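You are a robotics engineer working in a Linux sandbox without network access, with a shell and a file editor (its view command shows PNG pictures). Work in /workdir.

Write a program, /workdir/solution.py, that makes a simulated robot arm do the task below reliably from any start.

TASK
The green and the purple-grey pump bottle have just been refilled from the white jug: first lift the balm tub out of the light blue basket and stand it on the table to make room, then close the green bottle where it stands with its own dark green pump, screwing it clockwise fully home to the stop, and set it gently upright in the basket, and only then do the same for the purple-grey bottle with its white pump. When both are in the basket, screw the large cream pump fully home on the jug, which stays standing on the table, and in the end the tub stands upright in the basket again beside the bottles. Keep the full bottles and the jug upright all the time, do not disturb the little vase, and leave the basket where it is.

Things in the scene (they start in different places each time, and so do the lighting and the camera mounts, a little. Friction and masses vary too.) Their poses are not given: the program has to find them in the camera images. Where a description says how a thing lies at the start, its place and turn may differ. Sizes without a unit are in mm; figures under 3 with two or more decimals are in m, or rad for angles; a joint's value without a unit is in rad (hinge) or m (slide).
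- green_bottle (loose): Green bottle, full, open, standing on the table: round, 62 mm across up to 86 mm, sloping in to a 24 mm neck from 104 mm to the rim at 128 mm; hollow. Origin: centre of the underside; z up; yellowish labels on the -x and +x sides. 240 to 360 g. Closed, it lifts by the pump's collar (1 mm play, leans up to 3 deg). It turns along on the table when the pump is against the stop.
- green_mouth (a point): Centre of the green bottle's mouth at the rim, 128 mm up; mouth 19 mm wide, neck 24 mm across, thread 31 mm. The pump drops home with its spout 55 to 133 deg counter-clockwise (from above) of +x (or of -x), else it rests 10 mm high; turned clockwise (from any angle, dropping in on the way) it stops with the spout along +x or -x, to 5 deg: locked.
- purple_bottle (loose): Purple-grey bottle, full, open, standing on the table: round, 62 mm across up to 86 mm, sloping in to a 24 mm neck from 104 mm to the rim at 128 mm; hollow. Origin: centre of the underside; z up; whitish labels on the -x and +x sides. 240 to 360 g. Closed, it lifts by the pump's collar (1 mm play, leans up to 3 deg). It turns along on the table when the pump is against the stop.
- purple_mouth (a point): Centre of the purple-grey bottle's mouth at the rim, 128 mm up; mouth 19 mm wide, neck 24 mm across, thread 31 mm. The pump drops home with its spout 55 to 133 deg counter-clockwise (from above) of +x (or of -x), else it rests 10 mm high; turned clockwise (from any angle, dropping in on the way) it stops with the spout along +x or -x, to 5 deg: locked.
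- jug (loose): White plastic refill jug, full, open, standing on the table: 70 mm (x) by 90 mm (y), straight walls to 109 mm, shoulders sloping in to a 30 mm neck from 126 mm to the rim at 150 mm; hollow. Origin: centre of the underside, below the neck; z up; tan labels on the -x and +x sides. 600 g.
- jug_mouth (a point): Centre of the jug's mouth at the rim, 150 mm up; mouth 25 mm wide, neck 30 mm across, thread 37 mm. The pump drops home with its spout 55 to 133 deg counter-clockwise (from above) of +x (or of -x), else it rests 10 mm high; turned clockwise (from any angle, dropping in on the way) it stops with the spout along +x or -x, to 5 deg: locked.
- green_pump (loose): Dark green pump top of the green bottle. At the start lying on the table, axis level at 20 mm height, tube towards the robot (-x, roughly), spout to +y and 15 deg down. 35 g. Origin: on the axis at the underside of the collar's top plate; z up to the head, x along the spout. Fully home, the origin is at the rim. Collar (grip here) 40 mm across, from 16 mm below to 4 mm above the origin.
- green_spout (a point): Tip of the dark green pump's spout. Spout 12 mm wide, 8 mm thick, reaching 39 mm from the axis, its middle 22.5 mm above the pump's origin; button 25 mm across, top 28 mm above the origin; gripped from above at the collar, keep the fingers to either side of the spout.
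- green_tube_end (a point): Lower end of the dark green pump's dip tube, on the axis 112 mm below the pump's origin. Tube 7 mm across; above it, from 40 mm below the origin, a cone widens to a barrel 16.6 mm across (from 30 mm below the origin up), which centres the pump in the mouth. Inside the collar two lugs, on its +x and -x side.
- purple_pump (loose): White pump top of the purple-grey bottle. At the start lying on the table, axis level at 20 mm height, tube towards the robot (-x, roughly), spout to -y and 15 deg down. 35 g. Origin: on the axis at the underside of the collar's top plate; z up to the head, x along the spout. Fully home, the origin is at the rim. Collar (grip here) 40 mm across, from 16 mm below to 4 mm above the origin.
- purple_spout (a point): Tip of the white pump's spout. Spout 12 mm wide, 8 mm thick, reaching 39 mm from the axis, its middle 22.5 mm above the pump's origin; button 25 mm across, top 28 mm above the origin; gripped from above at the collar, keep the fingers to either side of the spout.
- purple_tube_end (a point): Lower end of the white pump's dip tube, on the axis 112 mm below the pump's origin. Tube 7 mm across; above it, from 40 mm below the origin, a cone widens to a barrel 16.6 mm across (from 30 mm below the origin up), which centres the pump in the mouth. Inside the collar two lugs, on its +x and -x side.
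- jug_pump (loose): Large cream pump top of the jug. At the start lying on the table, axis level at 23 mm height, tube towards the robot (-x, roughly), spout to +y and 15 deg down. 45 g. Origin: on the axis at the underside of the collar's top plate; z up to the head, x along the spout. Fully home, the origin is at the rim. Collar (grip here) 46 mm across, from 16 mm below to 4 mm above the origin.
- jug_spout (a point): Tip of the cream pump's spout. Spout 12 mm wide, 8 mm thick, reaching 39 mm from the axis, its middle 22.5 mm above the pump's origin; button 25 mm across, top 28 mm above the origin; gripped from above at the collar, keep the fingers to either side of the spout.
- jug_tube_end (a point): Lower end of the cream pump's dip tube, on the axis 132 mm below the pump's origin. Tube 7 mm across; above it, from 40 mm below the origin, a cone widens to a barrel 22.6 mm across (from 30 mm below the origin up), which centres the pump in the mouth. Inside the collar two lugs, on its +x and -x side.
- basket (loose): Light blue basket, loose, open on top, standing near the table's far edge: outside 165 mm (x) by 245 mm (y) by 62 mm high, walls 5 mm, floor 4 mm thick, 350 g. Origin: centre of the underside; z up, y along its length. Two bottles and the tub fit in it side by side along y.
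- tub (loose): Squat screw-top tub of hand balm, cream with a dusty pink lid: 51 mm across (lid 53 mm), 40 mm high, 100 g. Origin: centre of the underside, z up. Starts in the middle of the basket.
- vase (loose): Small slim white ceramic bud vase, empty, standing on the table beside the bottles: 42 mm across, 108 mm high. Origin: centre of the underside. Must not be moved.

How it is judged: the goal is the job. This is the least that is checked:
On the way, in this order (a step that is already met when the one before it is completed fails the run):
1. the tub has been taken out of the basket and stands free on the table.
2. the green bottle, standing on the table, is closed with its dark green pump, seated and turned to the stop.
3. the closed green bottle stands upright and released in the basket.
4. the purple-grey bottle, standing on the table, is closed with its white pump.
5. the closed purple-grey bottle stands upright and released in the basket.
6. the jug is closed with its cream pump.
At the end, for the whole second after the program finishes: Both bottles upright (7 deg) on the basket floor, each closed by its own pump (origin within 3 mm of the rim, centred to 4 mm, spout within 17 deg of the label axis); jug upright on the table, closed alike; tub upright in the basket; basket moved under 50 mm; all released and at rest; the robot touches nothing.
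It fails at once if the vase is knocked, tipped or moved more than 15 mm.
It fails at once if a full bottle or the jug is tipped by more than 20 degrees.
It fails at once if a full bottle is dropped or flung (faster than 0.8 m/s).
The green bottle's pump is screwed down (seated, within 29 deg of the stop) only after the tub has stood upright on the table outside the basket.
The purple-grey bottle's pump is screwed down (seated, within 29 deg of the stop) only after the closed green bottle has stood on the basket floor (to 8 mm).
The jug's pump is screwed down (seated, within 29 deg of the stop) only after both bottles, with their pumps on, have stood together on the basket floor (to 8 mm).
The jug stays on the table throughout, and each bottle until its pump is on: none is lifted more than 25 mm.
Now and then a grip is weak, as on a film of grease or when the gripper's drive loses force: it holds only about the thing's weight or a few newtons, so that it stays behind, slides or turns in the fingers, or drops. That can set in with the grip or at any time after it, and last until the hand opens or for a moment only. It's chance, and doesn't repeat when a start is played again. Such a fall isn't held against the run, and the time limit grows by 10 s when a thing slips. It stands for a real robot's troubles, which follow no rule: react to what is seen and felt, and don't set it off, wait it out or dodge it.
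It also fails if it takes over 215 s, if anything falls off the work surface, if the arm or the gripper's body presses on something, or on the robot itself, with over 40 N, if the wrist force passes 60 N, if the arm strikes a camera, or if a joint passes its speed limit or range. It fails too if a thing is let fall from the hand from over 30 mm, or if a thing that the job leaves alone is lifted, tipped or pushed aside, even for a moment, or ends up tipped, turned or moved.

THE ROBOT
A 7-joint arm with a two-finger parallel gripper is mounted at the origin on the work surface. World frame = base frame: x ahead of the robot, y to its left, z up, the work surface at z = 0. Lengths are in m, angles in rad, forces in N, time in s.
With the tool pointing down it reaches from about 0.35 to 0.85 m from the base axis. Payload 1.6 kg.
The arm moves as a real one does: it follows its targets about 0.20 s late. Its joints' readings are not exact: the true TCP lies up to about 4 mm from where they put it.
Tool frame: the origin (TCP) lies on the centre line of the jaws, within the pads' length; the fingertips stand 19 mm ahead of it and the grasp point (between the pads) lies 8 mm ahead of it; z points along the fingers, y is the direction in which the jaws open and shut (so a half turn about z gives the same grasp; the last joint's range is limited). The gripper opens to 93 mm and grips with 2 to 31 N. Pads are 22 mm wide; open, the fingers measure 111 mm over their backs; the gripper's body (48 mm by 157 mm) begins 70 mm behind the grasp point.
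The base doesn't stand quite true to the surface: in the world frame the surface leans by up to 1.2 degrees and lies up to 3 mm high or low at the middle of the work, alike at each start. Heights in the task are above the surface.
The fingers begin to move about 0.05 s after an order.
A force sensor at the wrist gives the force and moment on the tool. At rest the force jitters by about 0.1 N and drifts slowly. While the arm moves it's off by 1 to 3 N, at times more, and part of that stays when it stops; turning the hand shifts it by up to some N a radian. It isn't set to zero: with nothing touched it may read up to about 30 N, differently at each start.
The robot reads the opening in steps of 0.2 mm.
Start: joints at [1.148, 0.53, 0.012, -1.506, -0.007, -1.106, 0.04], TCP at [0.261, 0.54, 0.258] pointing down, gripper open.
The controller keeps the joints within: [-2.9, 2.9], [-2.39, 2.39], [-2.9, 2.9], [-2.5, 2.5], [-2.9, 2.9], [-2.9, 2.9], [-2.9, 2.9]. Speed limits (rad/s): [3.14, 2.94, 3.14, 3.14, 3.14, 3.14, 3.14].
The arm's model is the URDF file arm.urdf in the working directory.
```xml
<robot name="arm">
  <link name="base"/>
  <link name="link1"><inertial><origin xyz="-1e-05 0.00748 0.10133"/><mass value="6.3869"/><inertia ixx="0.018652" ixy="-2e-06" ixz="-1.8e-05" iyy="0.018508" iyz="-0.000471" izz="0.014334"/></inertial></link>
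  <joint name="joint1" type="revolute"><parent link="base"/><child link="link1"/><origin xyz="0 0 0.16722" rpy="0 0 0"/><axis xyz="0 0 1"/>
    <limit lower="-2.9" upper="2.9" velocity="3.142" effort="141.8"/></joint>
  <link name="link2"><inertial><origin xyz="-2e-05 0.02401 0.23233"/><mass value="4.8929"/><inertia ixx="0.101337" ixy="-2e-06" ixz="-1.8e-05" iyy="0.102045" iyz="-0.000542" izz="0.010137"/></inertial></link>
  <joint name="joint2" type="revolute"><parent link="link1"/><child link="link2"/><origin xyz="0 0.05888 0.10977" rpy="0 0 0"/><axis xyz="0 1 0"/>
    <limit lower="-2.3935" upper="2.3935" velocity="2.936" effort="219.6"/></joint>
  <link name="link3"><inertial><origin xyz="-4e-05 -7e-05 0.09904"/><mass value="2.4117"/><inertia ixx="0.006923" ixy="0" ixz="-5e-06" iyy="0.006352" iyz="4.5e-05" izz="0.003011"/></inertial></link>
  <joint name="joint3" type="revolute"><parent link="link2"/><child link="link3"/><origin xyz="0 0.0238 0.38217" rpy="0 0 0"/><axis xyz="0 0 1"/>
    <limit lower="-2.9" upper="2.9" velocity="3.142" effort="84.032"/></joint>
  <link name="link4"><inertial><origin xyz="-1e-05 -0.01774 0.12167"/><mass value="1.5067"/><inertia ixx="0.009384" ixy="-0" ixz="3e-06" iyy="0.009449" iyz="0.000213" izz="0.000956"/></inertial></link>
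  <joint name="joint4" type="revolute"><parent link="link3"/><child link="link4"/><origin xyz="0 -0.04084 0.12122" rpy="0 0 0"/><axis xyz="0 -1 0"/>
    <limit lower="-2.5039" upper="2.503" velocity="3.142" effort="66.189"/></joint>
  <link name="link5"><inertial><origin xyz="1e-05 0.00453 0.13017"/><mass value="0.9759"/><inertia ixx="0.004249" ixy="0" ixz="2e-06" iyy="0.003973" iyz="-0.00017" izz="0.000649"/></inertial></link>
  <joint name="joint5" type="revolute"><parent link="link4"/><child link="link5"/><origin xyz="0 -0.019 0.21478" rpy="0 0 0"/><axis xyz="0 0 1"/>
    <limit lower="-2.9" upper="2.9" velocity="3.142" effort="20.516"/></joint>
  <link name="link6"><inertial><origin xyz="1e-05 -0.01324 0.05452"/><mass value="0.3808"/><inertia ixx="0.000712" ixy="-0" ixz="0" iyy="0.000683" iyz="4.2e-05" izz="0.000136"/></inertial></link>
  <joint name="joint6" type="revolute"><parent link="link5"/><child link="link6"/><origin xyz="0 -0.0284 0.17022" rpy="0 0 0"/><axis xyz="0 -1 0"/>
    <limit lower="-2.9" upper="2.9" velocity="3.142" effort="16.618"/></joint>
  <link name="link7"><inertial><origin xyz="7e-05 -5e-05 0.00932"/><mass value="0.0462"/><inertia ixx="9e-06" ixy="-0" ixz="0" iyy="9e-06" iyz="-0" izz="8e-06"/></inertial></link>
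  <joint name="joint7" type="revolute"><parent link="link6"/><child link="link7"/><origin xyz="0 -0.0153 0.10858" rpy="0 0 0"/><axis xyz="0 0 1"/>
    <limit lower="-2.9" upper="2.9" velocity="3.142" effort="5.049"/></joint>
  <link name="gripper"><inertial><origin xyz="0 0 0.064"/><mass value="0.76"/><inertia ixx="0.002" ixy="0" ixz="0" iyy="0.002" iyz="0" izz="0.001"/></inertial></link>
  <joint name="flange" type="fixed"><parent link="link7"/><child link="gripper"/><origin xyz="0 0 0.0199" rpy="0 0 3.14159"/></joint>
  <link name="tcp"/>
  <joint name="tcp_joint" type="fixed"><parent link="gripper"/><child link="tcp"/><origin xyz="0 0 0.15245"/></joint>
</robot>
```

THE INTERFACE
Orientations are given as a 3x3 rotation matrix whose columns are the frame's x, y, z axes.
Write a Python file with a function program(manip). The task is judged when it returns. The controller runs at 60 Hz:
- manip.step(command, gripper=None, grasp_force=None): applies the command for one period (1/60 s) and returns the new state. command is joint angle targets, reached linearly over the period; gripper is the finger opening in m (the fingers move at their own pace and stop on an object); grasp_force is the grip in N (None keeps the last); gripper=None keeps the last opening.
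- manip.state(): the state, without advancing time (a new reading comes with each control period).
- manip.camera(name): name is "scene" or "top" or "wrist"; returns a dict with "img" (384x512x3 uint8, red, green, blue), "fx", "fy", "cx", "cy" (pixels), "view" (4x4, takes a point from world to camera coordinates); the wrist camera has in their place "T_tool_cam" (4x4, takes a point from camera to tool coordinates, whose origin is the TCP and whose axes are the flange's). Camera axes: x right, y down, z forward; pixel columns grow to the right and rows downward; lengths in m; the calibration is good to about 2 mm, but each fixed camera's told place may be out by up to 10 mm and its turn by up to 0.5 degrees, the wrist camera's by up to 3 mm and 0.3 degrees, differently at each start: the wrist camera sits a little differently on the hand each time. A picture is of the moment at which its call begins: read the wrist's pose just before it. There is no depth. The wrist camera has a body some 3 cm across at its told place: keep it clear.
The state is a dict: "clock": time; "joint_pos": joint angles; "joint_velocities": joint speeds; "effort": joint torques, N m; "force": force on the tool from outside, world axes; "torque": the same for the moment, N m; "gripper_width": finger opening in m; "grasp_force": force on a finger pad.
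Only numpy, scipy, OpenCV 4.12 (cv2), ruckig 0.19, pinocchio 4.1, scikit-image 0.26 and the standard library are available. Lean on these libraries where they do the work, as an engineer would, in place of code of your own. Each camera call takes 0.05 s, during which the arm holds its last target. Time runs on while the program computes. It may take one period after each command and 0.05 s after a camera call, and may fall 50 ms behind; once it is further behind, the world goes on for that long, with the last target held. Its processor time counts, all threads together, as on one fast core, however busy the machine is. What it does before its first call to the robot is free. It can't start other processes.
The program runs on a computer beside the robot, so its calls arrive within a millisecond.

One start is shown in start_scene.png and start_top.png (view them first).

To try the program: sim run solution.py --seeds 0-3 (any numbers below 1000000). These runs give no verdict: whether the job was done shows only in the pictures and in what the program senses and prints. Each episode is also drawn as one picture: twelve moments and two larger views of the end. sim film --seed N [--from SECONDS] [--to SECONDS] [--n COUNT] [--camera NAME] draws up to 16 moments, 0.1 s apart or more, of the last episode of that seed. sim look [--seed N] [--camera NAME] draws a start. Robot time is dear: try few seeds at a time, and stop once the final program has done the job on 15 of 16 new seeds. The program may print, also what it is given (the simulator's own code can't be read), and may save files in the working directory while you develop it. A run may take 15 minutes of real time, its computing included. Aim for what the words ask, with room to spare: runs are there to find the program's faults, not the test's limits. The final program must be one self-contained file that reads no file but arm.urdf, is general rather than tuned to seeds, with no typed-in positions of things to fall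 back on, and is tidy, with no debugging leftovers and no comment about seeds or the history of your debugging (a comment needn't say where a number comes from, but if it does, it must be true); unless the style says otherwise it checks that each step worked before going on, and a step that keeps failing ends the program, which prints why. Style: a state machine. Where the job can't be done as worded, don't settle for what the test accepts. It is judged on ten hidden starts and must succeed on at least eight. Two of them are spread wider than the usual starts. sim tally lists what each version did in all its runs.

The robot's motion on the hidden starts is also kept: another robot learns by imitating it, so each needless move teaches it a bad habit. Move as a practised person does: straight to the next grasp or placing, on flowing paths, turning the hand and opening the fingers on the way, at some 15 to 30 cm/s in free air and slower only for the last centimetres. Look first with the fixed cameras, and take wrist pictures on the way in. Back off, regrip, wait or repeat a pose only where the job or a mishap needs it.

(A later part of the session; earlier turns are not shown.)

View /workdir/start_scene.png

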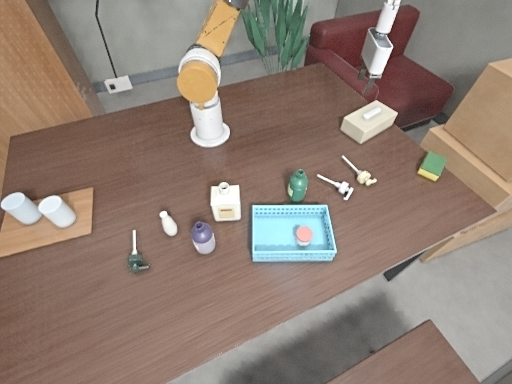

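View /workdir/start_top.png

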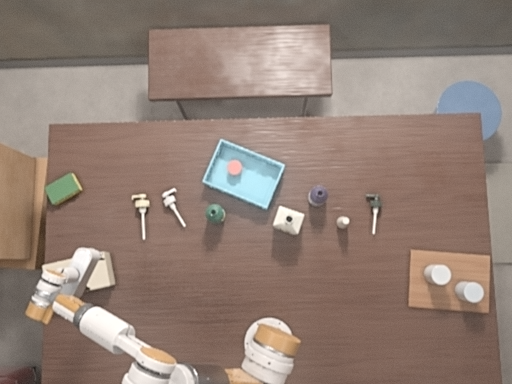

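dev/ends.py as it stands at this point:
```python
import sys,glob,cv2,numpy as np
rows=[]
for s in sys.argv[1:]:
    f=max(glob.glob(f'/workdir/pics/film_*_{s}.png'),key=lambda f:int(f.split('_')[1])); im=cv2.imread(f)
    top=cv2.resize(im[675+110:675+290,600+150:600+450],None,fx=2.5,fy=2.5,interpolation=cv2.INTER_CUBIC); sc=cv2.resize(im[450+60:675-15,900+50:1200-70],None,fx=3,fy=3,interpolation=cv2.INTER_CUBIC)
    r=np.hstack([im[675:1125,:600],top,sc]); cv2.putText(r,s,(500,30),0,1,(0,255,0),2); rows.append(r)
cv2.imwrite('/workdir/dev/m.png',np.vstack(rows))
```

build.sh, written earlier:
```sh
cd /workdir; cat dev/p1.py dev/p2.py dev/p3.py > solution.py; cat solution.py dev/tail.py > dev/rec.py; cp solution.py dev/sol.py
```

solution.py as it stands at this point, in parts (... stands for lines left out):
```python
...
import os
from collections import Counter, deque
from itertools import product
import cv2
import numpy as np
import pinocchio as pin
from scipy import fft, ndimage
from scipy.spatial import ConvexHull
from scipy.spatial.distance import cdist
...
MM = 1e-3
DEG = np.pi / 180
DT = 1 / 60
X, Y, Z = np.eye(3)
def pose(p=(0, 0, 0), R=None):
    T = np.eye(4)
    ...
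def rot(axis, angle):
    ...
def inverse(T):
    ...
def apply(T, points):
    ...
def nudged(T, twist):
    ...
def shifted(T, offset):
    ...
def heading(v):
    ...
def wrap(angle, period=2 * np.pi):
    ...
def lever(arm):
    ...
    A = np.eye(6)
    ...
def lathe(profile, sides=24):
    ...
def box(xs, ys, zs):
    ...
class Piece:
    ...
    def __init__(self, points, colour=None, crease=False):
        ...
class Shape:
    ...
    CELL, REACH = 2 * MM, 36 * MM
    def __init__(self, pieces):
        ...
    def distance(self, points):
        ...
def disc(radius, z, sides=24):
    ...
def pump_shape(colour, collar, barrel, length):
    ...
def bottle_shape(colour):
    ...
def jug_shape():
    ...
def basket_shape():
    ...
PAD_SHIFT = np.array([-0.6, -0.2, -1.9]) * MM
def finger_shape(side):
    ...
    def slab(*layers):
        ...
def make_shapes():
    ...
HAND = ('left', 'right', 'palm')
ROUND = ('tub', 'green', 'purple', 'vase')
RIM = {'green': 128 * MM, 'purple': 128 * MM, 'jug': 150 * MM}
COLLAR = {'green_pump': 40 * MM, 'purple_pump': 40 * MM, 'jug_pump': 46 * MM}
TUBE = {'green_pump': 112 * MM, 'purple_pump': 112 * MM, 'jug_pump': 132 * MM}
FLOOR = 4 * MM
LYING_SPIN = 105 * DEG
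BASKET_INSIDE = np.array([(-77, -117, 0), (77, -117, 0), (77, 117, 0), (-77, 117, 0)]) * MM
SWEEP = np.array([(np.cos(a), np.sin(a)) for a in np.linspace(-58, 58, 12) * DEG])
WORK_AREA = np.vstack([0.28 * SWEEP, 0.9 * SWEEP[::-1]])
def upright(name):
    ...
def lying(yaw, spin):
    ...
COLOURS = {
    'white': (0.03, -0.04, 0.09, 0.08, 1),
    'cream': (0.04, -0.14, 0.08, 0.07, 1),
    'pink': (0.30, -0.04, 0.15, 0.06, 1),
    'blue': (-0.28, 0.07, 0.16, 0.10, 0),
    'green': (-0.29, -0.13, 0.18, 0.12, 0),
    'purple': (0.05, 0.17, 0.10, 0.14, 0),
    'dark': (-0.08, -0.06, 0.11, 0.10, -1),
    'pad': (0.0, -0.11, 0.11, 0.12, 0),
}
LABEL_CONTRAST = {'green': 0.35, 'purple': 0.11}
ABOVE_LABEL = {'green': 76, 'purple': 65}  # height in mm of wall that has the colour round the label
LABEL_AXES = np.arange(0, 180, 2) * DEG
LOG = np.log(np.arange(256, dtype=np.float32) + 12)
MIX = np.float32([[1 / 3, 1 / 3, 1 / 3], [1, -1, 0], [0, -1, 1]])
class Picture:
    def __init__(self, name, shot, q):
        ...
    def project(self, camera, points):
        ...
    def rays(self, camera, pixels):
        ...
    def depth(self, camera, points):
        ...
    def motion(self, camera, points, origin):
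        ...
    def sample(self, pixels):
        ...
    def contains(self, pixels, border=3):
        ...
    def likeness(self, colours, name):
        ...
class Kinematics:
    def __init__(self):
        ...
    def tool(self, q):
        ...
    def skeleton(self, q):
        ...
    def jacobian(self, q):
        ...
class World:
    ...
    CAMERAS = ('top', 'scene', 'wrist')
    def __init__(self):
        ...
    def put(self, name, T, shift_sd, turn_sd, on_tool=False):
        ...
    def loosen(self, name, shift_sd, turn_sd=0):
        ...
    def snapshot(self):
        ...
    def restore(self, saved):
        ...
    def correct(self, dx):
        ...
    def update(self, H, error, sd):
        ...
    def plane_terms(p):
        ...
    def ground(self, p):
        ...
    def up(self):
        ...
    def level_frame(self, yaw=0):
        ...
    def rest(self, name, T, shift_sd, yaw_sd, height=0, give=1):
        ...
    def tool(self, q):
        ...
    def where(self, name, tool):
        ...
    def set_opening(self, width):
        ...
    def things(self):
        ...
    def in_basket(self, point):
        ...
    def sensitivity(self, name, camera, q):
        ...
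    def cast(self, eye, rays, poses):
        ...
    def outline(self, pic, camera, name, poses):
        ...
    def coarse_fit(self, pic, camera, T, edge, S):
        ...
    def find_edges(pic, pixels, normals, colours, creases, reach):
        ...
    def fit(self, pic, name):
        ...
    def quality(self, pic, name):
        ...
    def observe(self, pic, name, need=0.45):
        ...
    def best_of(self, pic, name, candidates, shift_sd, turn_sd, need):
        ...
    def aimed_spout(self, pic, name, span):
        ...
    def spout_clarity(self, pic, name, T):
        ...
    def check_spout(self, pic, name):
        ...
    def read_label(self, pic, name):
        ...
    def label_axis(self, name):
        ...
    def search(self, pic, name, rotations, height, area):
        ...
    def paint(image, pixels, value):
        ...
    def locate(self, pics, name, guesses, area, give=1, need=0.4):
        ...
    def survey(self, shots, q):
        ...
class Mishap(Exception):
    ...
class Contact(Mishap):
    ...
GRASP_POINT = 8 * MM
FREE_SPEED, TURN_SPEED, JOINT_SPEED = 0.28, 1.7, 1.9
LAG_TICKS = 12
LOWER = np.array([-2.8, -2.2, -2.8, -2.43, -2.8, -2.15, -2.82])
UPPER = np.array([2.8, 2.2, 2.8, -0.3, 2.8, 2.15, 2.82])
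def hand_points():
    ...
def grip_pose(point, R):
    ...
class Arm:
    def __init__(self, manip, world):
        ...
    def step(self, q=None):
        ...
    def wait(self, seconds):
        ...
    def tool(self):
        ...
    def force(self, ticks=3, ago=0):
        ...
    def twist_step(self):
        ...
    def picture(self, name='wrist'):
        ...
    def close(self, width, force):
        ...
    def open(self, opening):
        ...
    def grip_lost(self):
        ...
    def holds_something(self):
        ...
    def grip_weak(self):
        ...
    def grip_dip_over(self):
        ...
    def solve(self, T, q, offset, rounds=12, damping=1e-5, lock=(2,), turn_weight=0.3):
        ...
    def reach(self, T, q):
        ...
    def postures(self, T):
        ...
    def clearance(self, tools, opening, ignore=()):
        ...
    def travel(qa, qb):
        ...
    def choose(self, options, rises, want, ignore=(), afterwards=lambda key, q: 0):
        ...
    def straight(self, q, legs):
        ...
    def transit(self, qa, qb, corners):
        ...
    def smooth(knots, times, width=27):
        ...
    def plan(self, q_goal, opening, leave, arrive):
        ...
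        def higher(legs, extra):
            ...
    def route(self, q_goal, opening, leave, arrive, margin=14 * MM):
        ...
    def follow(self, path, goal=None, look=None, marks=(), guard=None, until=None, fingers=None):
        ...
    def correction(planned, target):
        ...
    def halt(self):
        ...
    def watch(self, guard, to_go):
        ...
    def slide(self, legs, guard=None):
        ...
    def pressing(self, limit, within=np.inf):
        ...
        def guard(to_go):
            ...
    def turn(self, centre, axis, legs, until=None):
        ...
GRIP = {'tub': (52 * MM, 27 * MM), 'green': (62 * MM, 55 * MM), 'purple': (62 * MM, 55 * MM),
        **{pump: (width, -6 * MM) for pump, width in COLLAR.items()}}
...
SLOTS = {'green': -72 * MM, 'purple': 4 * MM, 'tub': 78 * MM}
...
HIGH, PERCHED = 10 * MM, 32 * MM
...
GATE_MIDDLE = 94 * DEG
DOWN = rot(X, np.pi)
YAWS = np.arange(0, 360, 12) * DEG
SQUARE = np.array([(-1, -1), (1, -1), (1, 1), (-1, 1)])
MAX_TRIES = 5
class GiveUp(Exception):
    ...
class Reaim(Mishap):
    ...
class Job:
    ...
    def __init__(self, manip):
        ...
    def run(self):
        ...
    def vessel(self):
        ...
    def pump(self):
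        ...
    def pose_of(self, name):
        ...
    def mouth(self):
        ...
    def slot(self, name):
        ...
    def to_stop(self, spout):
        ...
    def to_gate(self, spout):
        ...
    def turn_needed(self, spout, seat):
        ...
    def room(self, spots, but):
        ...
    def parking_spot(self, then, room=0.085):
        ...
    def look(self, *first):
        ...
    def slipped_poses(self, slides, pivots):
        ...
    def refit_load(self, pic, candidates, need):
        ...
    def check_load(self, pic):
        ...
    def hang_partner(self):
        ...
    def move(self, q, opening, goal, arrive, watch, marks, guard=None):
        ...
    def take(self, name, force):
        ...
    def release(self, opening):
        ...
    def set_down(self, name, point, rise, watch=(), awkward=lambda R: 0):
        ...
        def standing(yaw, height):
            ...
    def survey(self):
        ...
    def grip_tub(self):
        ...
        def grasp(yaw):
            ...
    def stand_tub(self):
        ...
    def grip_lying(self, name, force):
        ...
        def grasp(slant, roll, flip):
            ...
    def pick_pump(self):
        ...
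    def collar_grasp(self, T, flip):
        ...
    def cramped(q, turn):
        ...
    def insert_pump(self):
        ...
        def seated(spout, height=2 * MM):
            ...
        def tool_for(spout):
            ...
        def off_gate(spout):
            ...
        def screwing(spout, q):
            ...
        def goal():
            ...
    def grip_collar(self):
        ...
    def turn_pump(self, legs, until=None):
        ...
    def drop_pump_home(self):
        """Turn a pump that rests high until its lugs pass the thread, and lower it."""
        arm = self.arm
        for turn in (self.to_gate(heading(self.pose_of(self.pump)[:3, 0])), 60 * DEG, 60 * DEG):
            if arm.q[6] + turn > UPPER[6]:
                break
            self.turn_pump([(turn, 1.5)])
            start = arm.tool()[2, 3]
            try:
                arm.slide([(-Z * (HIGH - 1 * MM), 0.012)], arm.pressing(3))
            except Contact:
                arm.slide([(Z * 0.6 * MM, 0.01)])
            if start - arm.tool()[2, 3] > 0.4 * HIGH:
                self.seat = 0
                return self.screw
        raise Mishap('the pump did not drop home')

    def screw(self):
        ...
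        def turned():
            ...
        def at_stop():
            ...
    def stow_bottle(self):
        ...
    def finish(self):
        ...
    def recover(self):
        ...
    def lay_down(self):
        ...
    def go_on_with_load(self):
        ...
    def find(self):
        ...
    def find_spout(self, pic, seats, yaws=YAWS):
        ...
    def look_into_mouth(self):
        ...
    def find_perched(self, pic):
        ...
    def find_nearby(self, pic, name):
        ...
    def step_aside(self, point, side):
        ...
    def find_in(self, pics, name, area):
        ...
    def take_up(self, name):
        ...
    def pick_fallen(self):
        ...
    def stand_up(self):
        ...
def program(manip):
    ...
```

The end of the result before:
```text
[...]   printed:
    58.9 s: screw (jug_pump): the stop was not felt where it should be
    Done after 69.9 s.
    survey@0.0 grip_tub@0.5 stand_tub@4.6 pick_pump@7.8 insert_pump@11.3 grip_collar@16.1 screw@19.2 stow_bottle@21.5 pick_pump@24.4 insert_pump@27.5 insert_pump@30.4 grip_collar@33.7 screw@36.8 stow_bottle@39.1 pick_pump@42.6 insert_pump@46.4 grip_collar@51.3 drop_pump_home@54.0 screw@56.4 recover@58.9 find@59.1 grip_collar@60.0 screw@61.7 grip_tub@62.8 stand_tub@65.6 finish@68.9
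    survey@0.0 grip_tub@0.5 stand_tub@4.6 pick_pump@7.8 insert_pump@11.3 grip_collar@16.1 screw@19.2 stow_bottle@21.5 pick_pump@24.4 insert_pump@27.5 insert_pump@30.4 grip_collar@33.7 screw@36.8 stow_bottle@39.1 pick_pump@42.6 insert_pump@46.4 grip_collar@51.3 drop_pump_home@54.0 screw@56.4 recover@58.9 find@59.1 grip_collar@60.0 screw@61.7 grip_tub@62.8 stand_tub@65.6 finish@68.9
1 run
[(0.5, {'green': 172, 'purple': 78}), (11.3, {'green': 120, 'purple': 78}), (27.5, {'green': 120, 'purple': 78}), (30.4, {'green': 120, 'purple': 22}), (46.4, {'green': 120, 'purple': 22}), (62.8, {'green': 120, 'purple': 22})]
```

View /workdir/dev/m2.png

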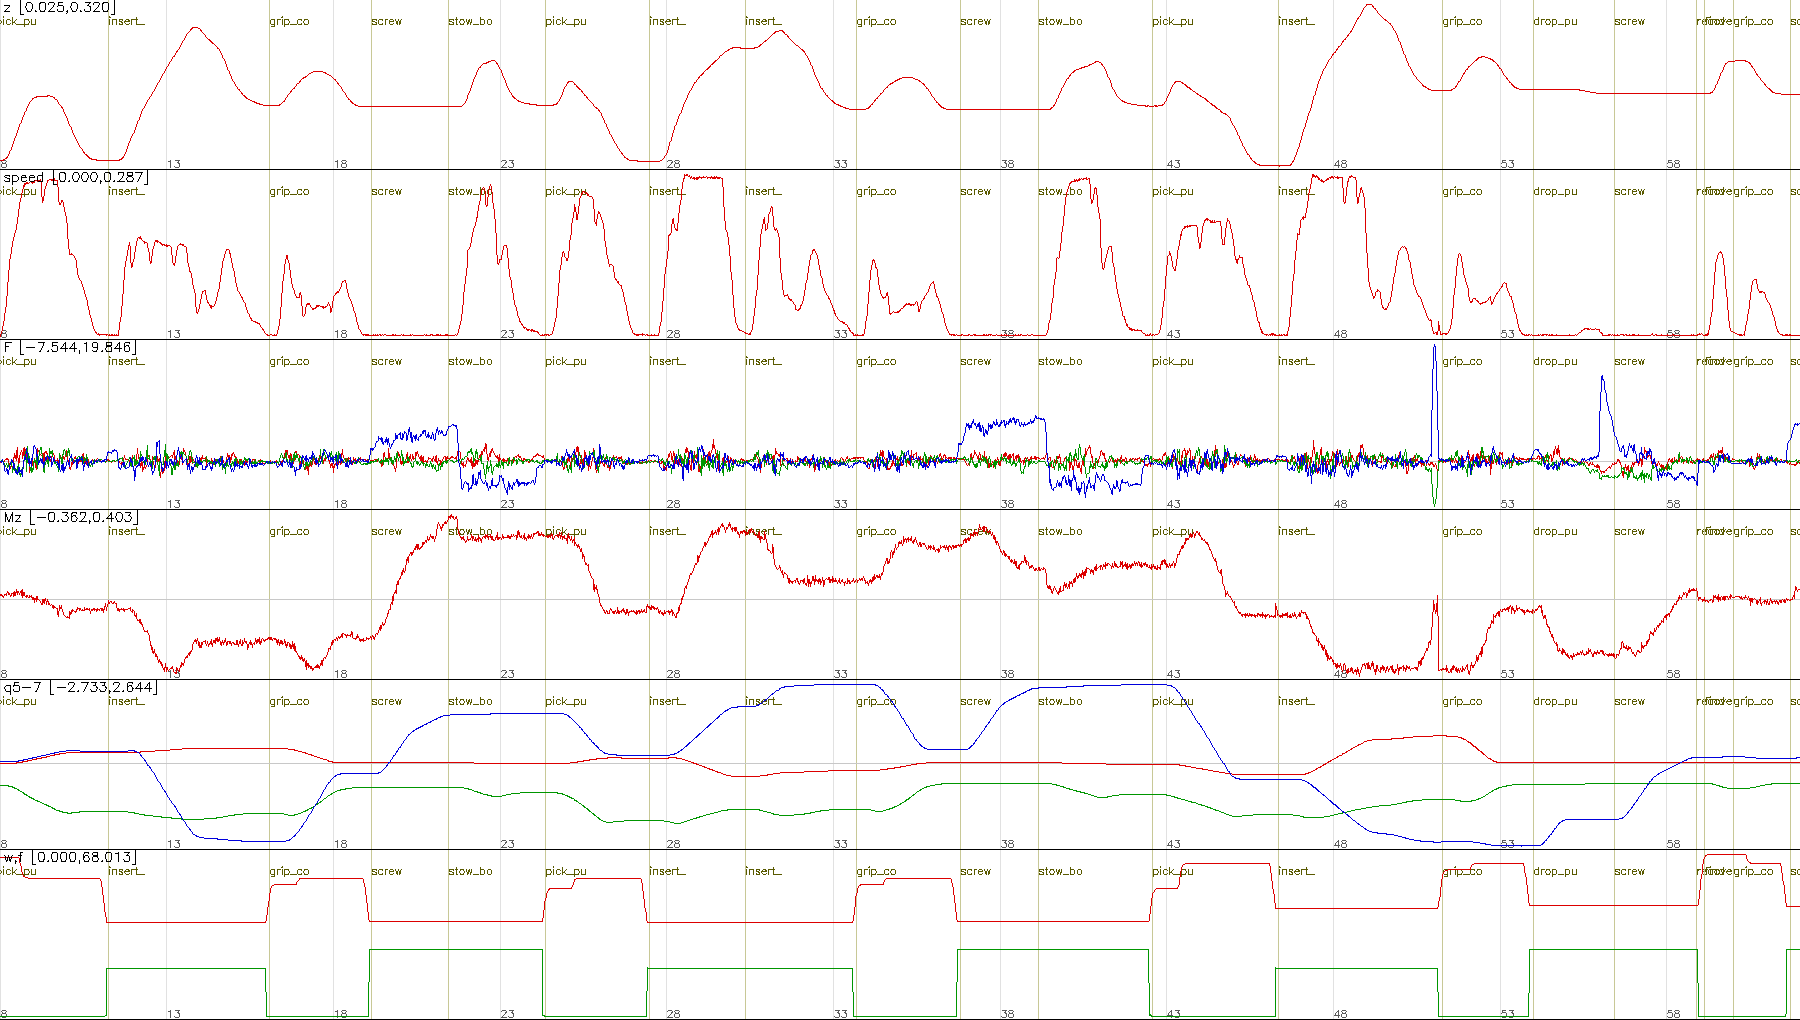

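```bash
cd /workdir && sed -i 's/arm.slide(\[(Z \* 0.6 \* MM, 0.01)\])/arm.slide([(Z * 0.3 * MM, 0.01)])/' dev/p3.py && sh dev/build.sh && python3 dev/lint.py; grep -nE "#|\"\"\"" solution.py | cut -c1-150; grep -nE "print|open\(|dbg|seed" solution.py | cut -c1-140
```

```text
1:"""Close two pump bottles and a jug, and pack the bottles and a tub into a basket.
9:"""
29:# ---------------------------------------------------------------- geometry
52:    """T shifted by twist[:3] and turned about its own origin by twist[3:]."""
69:    """Takes a twist to the same twist about a point `arm` further on."""
76:    """Corner points of a round solid from (radius, height) pairs in mm."""
85:# ------------------------------------------------------------------ shapes
88:    """A convex part of a thing. A crease is an edge that shows by shading only."""
96:    """Convex pieces, with a distance field and surface points for collision tests."""
160:# Offset of the pads' visible outline from their nominal place.
165:    """One finger; the origin lies on its pad's face, level with the TCP."""
209:    """Rotation of a pump lying with its head towards `yaw`; spin 0 puts the spout up."""
213:# ---------------------------------------------------------------- pictures
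215:# Mean and spread of log(red/green) and log(blue/green), and whether the colour is
216:# lighter (1) or darker (-1) than a brightly lit table.
228:ABOVE_LABEL = {'green': 76, 'purple': 65}  # height in mm of wall that has the colour round the label
248:        """World directions through pixels, each one unit deep."""
255:        """Pixel motion (N x 2 x 6) of world points for a twist about `origin`."""
277:# ------------------------------------------------------------------- world
299:    """Poses are kept in the world frame, or in the tool frame for names in `on_tool`."""
318:    # ---- the filter
321:        """Start a pose afresh. Each spread is a number, three numbers or a 3 x 3 square root."""
367:        """Start a pose afresh, tied to the table (loosely, with more `give`): standing or lying."""
403:        """How the state moves a thing against a camera, as a twist about the thing's origin."""
415:    # ---- seeing
418:        """Depth, owner and colour of the first piece on each ray."""
441:        """Visible edge points of a thing: own coordinates, outward image normals, colours."""
479:        """The twist, within spread S, that best lays the outline round the thing's colours."""
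512:        """Offset, strength and clarity of the best edge along each normal.
516:        """
542:        """Fit a thing's outline. Returns the share of it that lies on clear edges, and the filter step."""
559:        # Distance judged from size is only as good as the shape's size.
568:        # The seventh unknown is the width by which blur swells the outline.
595:        """Refine with one thing in one picture. Returns the fit's quality: 0 if poor, None if out of view."""
606:        """Restart a pose from the candidate that fits best, if well enough. Returns the quality or 0."""
620:        """A standing pump's pose, turned by up to `span` degrees to where its spout's edges are clearest."""
635:        """The share of the spout's outline that lies on edges; NaN if it is hidden."""
647:        """A pump's round body fits however it is turned: look for a spout that is not where expected."""
660:        """Vote for a bottle's label axis: a label is lighter than the wall above and below it."""
672:        # The wall below the label counts only well clear of anything that stands in front.
690:        """The best colour matches inside a polygon, as (score, pose). The arm and known things are masked."""
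749:        """Find a thing in the first picture, check it in all, and start its pose afresh.
752:        """
763:            # The match fixes the thing against this camera to a few millimetres.
777:        """Find everything in the first pictures. Returns the name of a missing thing, if any."""
800:# --------------------------------------------------------------------- arm
803:    """A step did not work; the state machine decides what comes next."""
807:    """The hand or its load met something."""
818:    """Points on the hand's body, the wrist camera and the wrist, in the tool frame."""
842:    # ---- stepping and sensing
867:        """The latest rise of the moment about the vertical, over its drift with the hand's turn."""
880:        """Close the fingers on a thing of the given width."""
903:        """The fingers have moved on their load, or press it no longer."""
910:        """Let the closing fingers come to rest, and tell whether anything keeps them apart."""
923:        """The grip's force has wavered since the last look, and is steady again."""
926:    # ---- kinematics; joint angles are as read, and joint 3 is held unless freed
943:        """Joint angles near q for a tool pose, or None."""
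949:        """Rough elbow-up joint angles for a tool pose, one for each way the wrist can bend."""
962:            # Swinging the elbow aside brings the last joint back from its limit.
973:    # ---- planning
976:        """Least distance of the hand and its load from the things, and from the table, at each pose.
979:        """
1005:        """The best of several goals (tool pose, opening, cost, key), as (joint angles, opening, key).
1008:        """
1026:        """Knots and their durations along (offset from the tool's pose at q, speed) legs."""
1039:        """Knots and durations through the corner points, the hand turning evenly on the way."""
1058:        """One joint target a period, with starts, stops and corners rounded."""
1066:        """A clear path; where things are in the way, it rises further before turning."""
1076:        """The shortest clear path, or None: straight legs off the start, an arc, straight legs to the goal."""
1087:        # A load is kept low, so that it cannot fall far.
1112:    # ---- moving
1115:        """Run a path. At each mark (a distance still to go) look, and bend the path to goal().
1119:        """
1128:            # A large correction slows the path, so that it is made before arriving.
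1160:                    # The path has waited for the picture: catch up most of it.
1165:                # Braking gently would bring the hand down on whatever is in the wrong place.
1193:        """Stop where the arm is on a bump, or when the guard says so."""
1203:        """A guard for an upward push over the last `within` of a path."""
1215:        """Turn clockwise about an axis along (angle from the start, speed) legs."""
1226:# --------------------------------------------------------------------- job
1228:# Width of each thing where it is gripped, and the height of that place on its axis.
1231:# Places along the basket's length.
1233:# Heights over the rim of a pump that rests on the thread, and of one caught aslant on its cone.
1235:# The gate is the range of spout directions, from the label axis, in which a pump drops home.
1244:    """The job cannot be finished."""
1248:    """A closer look at the label calls for another direction of the spout."""
1252:    """Each state is a method that returns the next state; None ends the program."""
1258:        self.subject = None     # the thing being worked on
1259:        self.load = None        # the thing between the fingers
1260:        self.taken_from = None  # its pose when it was gripped
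1261:        self.seat = None        # the pump's height over the rim, once it is in the mouth
1262:        self.turned = set()     # vessels whose pump has been turned
1263:        self.locked = set()     # vessels whose pump is at the stop
1264:        self.leave = []         # straight legs on which the hand gets clear of its present place
1285:    # ---- what is where
1305:        """The clockwise turn from a spout direction to the stop, for a pump that is home."""
1309:        """The clockwise turn that brings a pump resting high to where it drops."""
1316:        """Free distance round table spots, less what the later grasps need."""
1328:        """A bare place on the table, near the hand and on the way to `then`."""
1336:    # ---- looking
1339:        """Take a wrist picture; check the load, refine the named things, then whatever else is in view."""
1353:        """Poses of the load after sliding down between the pads (mm) and pivoting on them (degrees)."""
1382:        """A closed bottle and its pump move as one."""
1389:    # ---- moving and gripping
1392:        """Leave the last place, cross over and arrive along straight legs, looking at `watch`."""
1400:        """Close on a thing; the fingers centre and square it, and from now on it moves with the tool."""
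1416:        """Open the fingers and leave the load where it is."""
1426:        """Carry a thing upright to point(), lower it until it is felt to stand, and let go."""
1451:    # ---- states
1460:        # The bottles are carried higher, where the reach is shorter: they get the nearer end.
1489:        """Grip a lying thing with the hand slanted towards its top, ready to stand it up."""
1518:        """From above, with the fingers to either side of the spout."""
1524:        """Cost of the last joint running out before the turn is done."""
1544:        # Well inside the gate is best, and its edges are worst.
1574:        # A pump that was felt to rest high may yet have dropped as it was let go.
1599:        """Turn a pump that rests high until its lugs pass the thread, and lower it."""
1616:        """Turn clockwise until the stop shows as a step in the wrist's moment."""
1620:        # A pump seen at its stop already is only tightened: no step can be told from the start of the turn.
1655:        # The spout must not hang over the place of the next thing.
1661:        """Lift the hand clear, and check that the tub has stayed in its place."""
1668:    # ---- states after a mishap
1671:        """See what the hand still holds, and take up the job from there."""
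1693:        """Put down a load that is felt between the fingers but cannot be made out."""
1718:            # Still over its old place: stand it there again for a fresh grip.
1732:        """Find the subject again: near where it was with the wrist camera, else with the fixed ones."""
1761:        """Find which way the pump in the vessel's mouth points, and how high it sits."""
1773:        """Go above the vessel and tell whether its pump is on, finding the spout if so."""
1796:        """Try the likely places: where it was let go, straight below that, and where it was taken."""
1823:        """Swing the arm out of the top camera's view of a point."""
1833:        """Search an area for a thing in any of the ways it can come to rest."""
1847:        """The state that goes on from where the subject has been found."""
1869:        """Stand a fallen or tilted thing on the table, to be gripped from above again."""
889:            self.open(width + 16 * MM)
894:    def open(self, opening):
1276:                    print(f"{self.arm.state['clock']:.1f} s: {state.__name__} ({self.subject}): {mishap}")
1283:            print(f'Giving up: {reason}.')
1405:            print(f'The grip on the {name} is weak: gripping again.')
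1406:            arm.open(GRIP[name][0] + 11 * MM)
1422:        self.arm.open(opening)
1666:        print(f"Done after {arm.state['clock']:.1f} s.")
```

```bash
cd /workdir && md5sum solution.py; sim run solution.py --seeds 300-303 | grep -v drawn; python3 dev/ends.py 300 301 302 303
```

View /workdir/dev/m.png

```text
419ab34e625e44e972e23693e8483d38  solution.py
seed 300: ran (63.08 s, 0.37 s of it while the program computed)
  peaks (forces smoothed over 0.04 s; joint_speed as a share of its limit): {'wrist_N': 8.49, 'joint_speed': 0.62}
  printed:
    Done after 61.7 s.
seed 301: ran (65.6 s, 0.37 s of it while the program computed)
  peaks (forces smoothed over 0.04 s; joint_speed as a share of its limit): {'wrist_N': 15.08, 'joint_speed': 0.61}
  printed:
    52.4 s: screw (jug_pump): the stop was not felt where it should be
    Done after 64.2 s.
seed 302: ran (63.13 s, 0.47 s of it while the program computed)
  peaks (forces smoothed over 0.04 s; joint_speed as a share of its limit): {'wrist_N': 7.57, 'joint_speed': 0.56}
  printed:
    Done after 61.8 s.
seed 303: ran (67.55 s, 0.37 s of it while the program computed)
  peaks (forces smoothed over 0.04 s; joint_speed as a share of its limit): {'wrist_N': 14.08, 'joint_speed': 0.62}
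  printed:
    11.6 s: insert_pump (green_pump): the grip gave way
    Done after 66.2 s.
4 run
```

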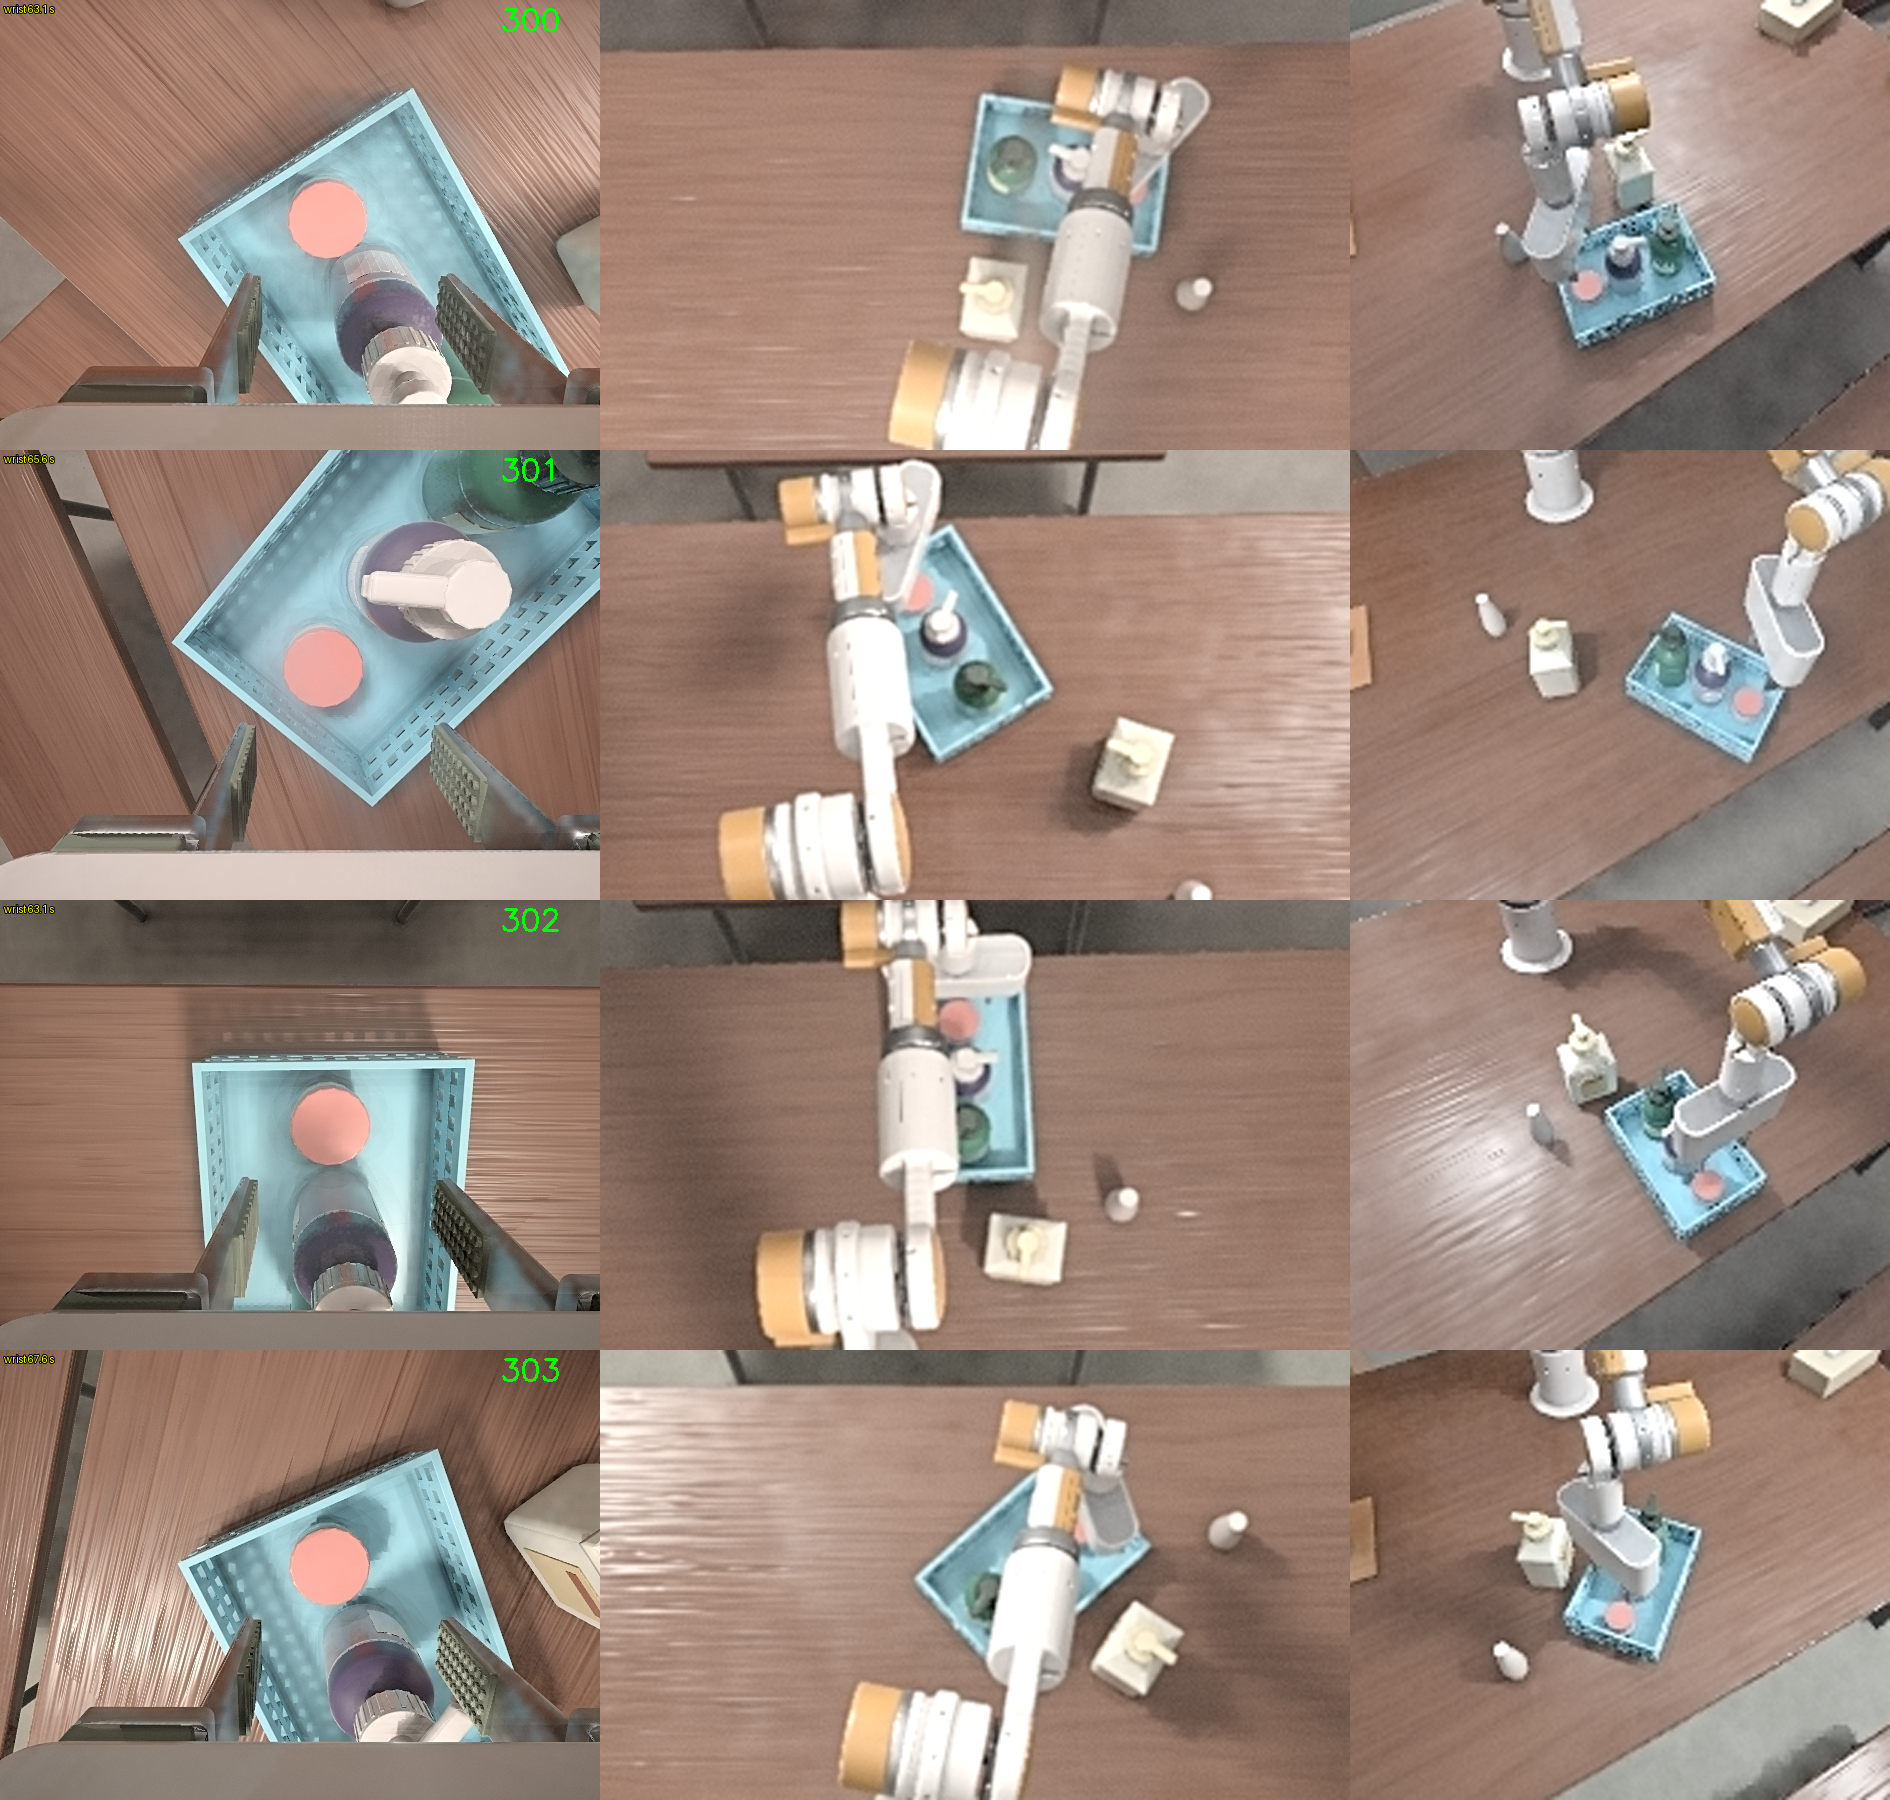

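```bash
cd /workdir && sim run solution.py --seeds 304-307 | grep -v drawn; python3 dev/ends.py 304 305 306 307
```

View /workdir/dev/m.png

```text
seed 304: ran (62.62 s, 0.27 s of it while the program computed)
  peaks (forces smoothed over 0.04 s; joint_speed as a share of its limit): {'wrist_N': 13.57, 'joint_speed': 0.6}
  printed:
    Done after 61.3 s.
seed 305: ran (66.47 s, 0.47 s of it while the program computed)
  peaks (forces smoothed over 0.04 s; joint_speed as a share of its limit): {'wrist_N': 9.85, 'joint_speed': 0.62}
  printed:
    19.4 s: screw (green_pump): the stop was not felt where it should be
    26.9 s: stow_bottle (green): it was not felt to touch down
    Done after 65.1 s.
seed 306: ran (64.46 s, 0.28 s of it while the program computed)
  peaks (forces smoothed over 0.04 s; joint_speed as a share of its limit): {'wrist_N': 10.47, 'joint_speed': 0.6}
  printed:
    Done after 63.1 s.
seed 307: ran (65.08 s, 0.25 s of it while the program computed)
  peaks (forces smoothed over 0.04 s; joint_speed as a share of its limit): {'wrist_N': 13.96, 'joint_speed': 0.62}
  printed:
    Done after 63.7 s.
4 run
```

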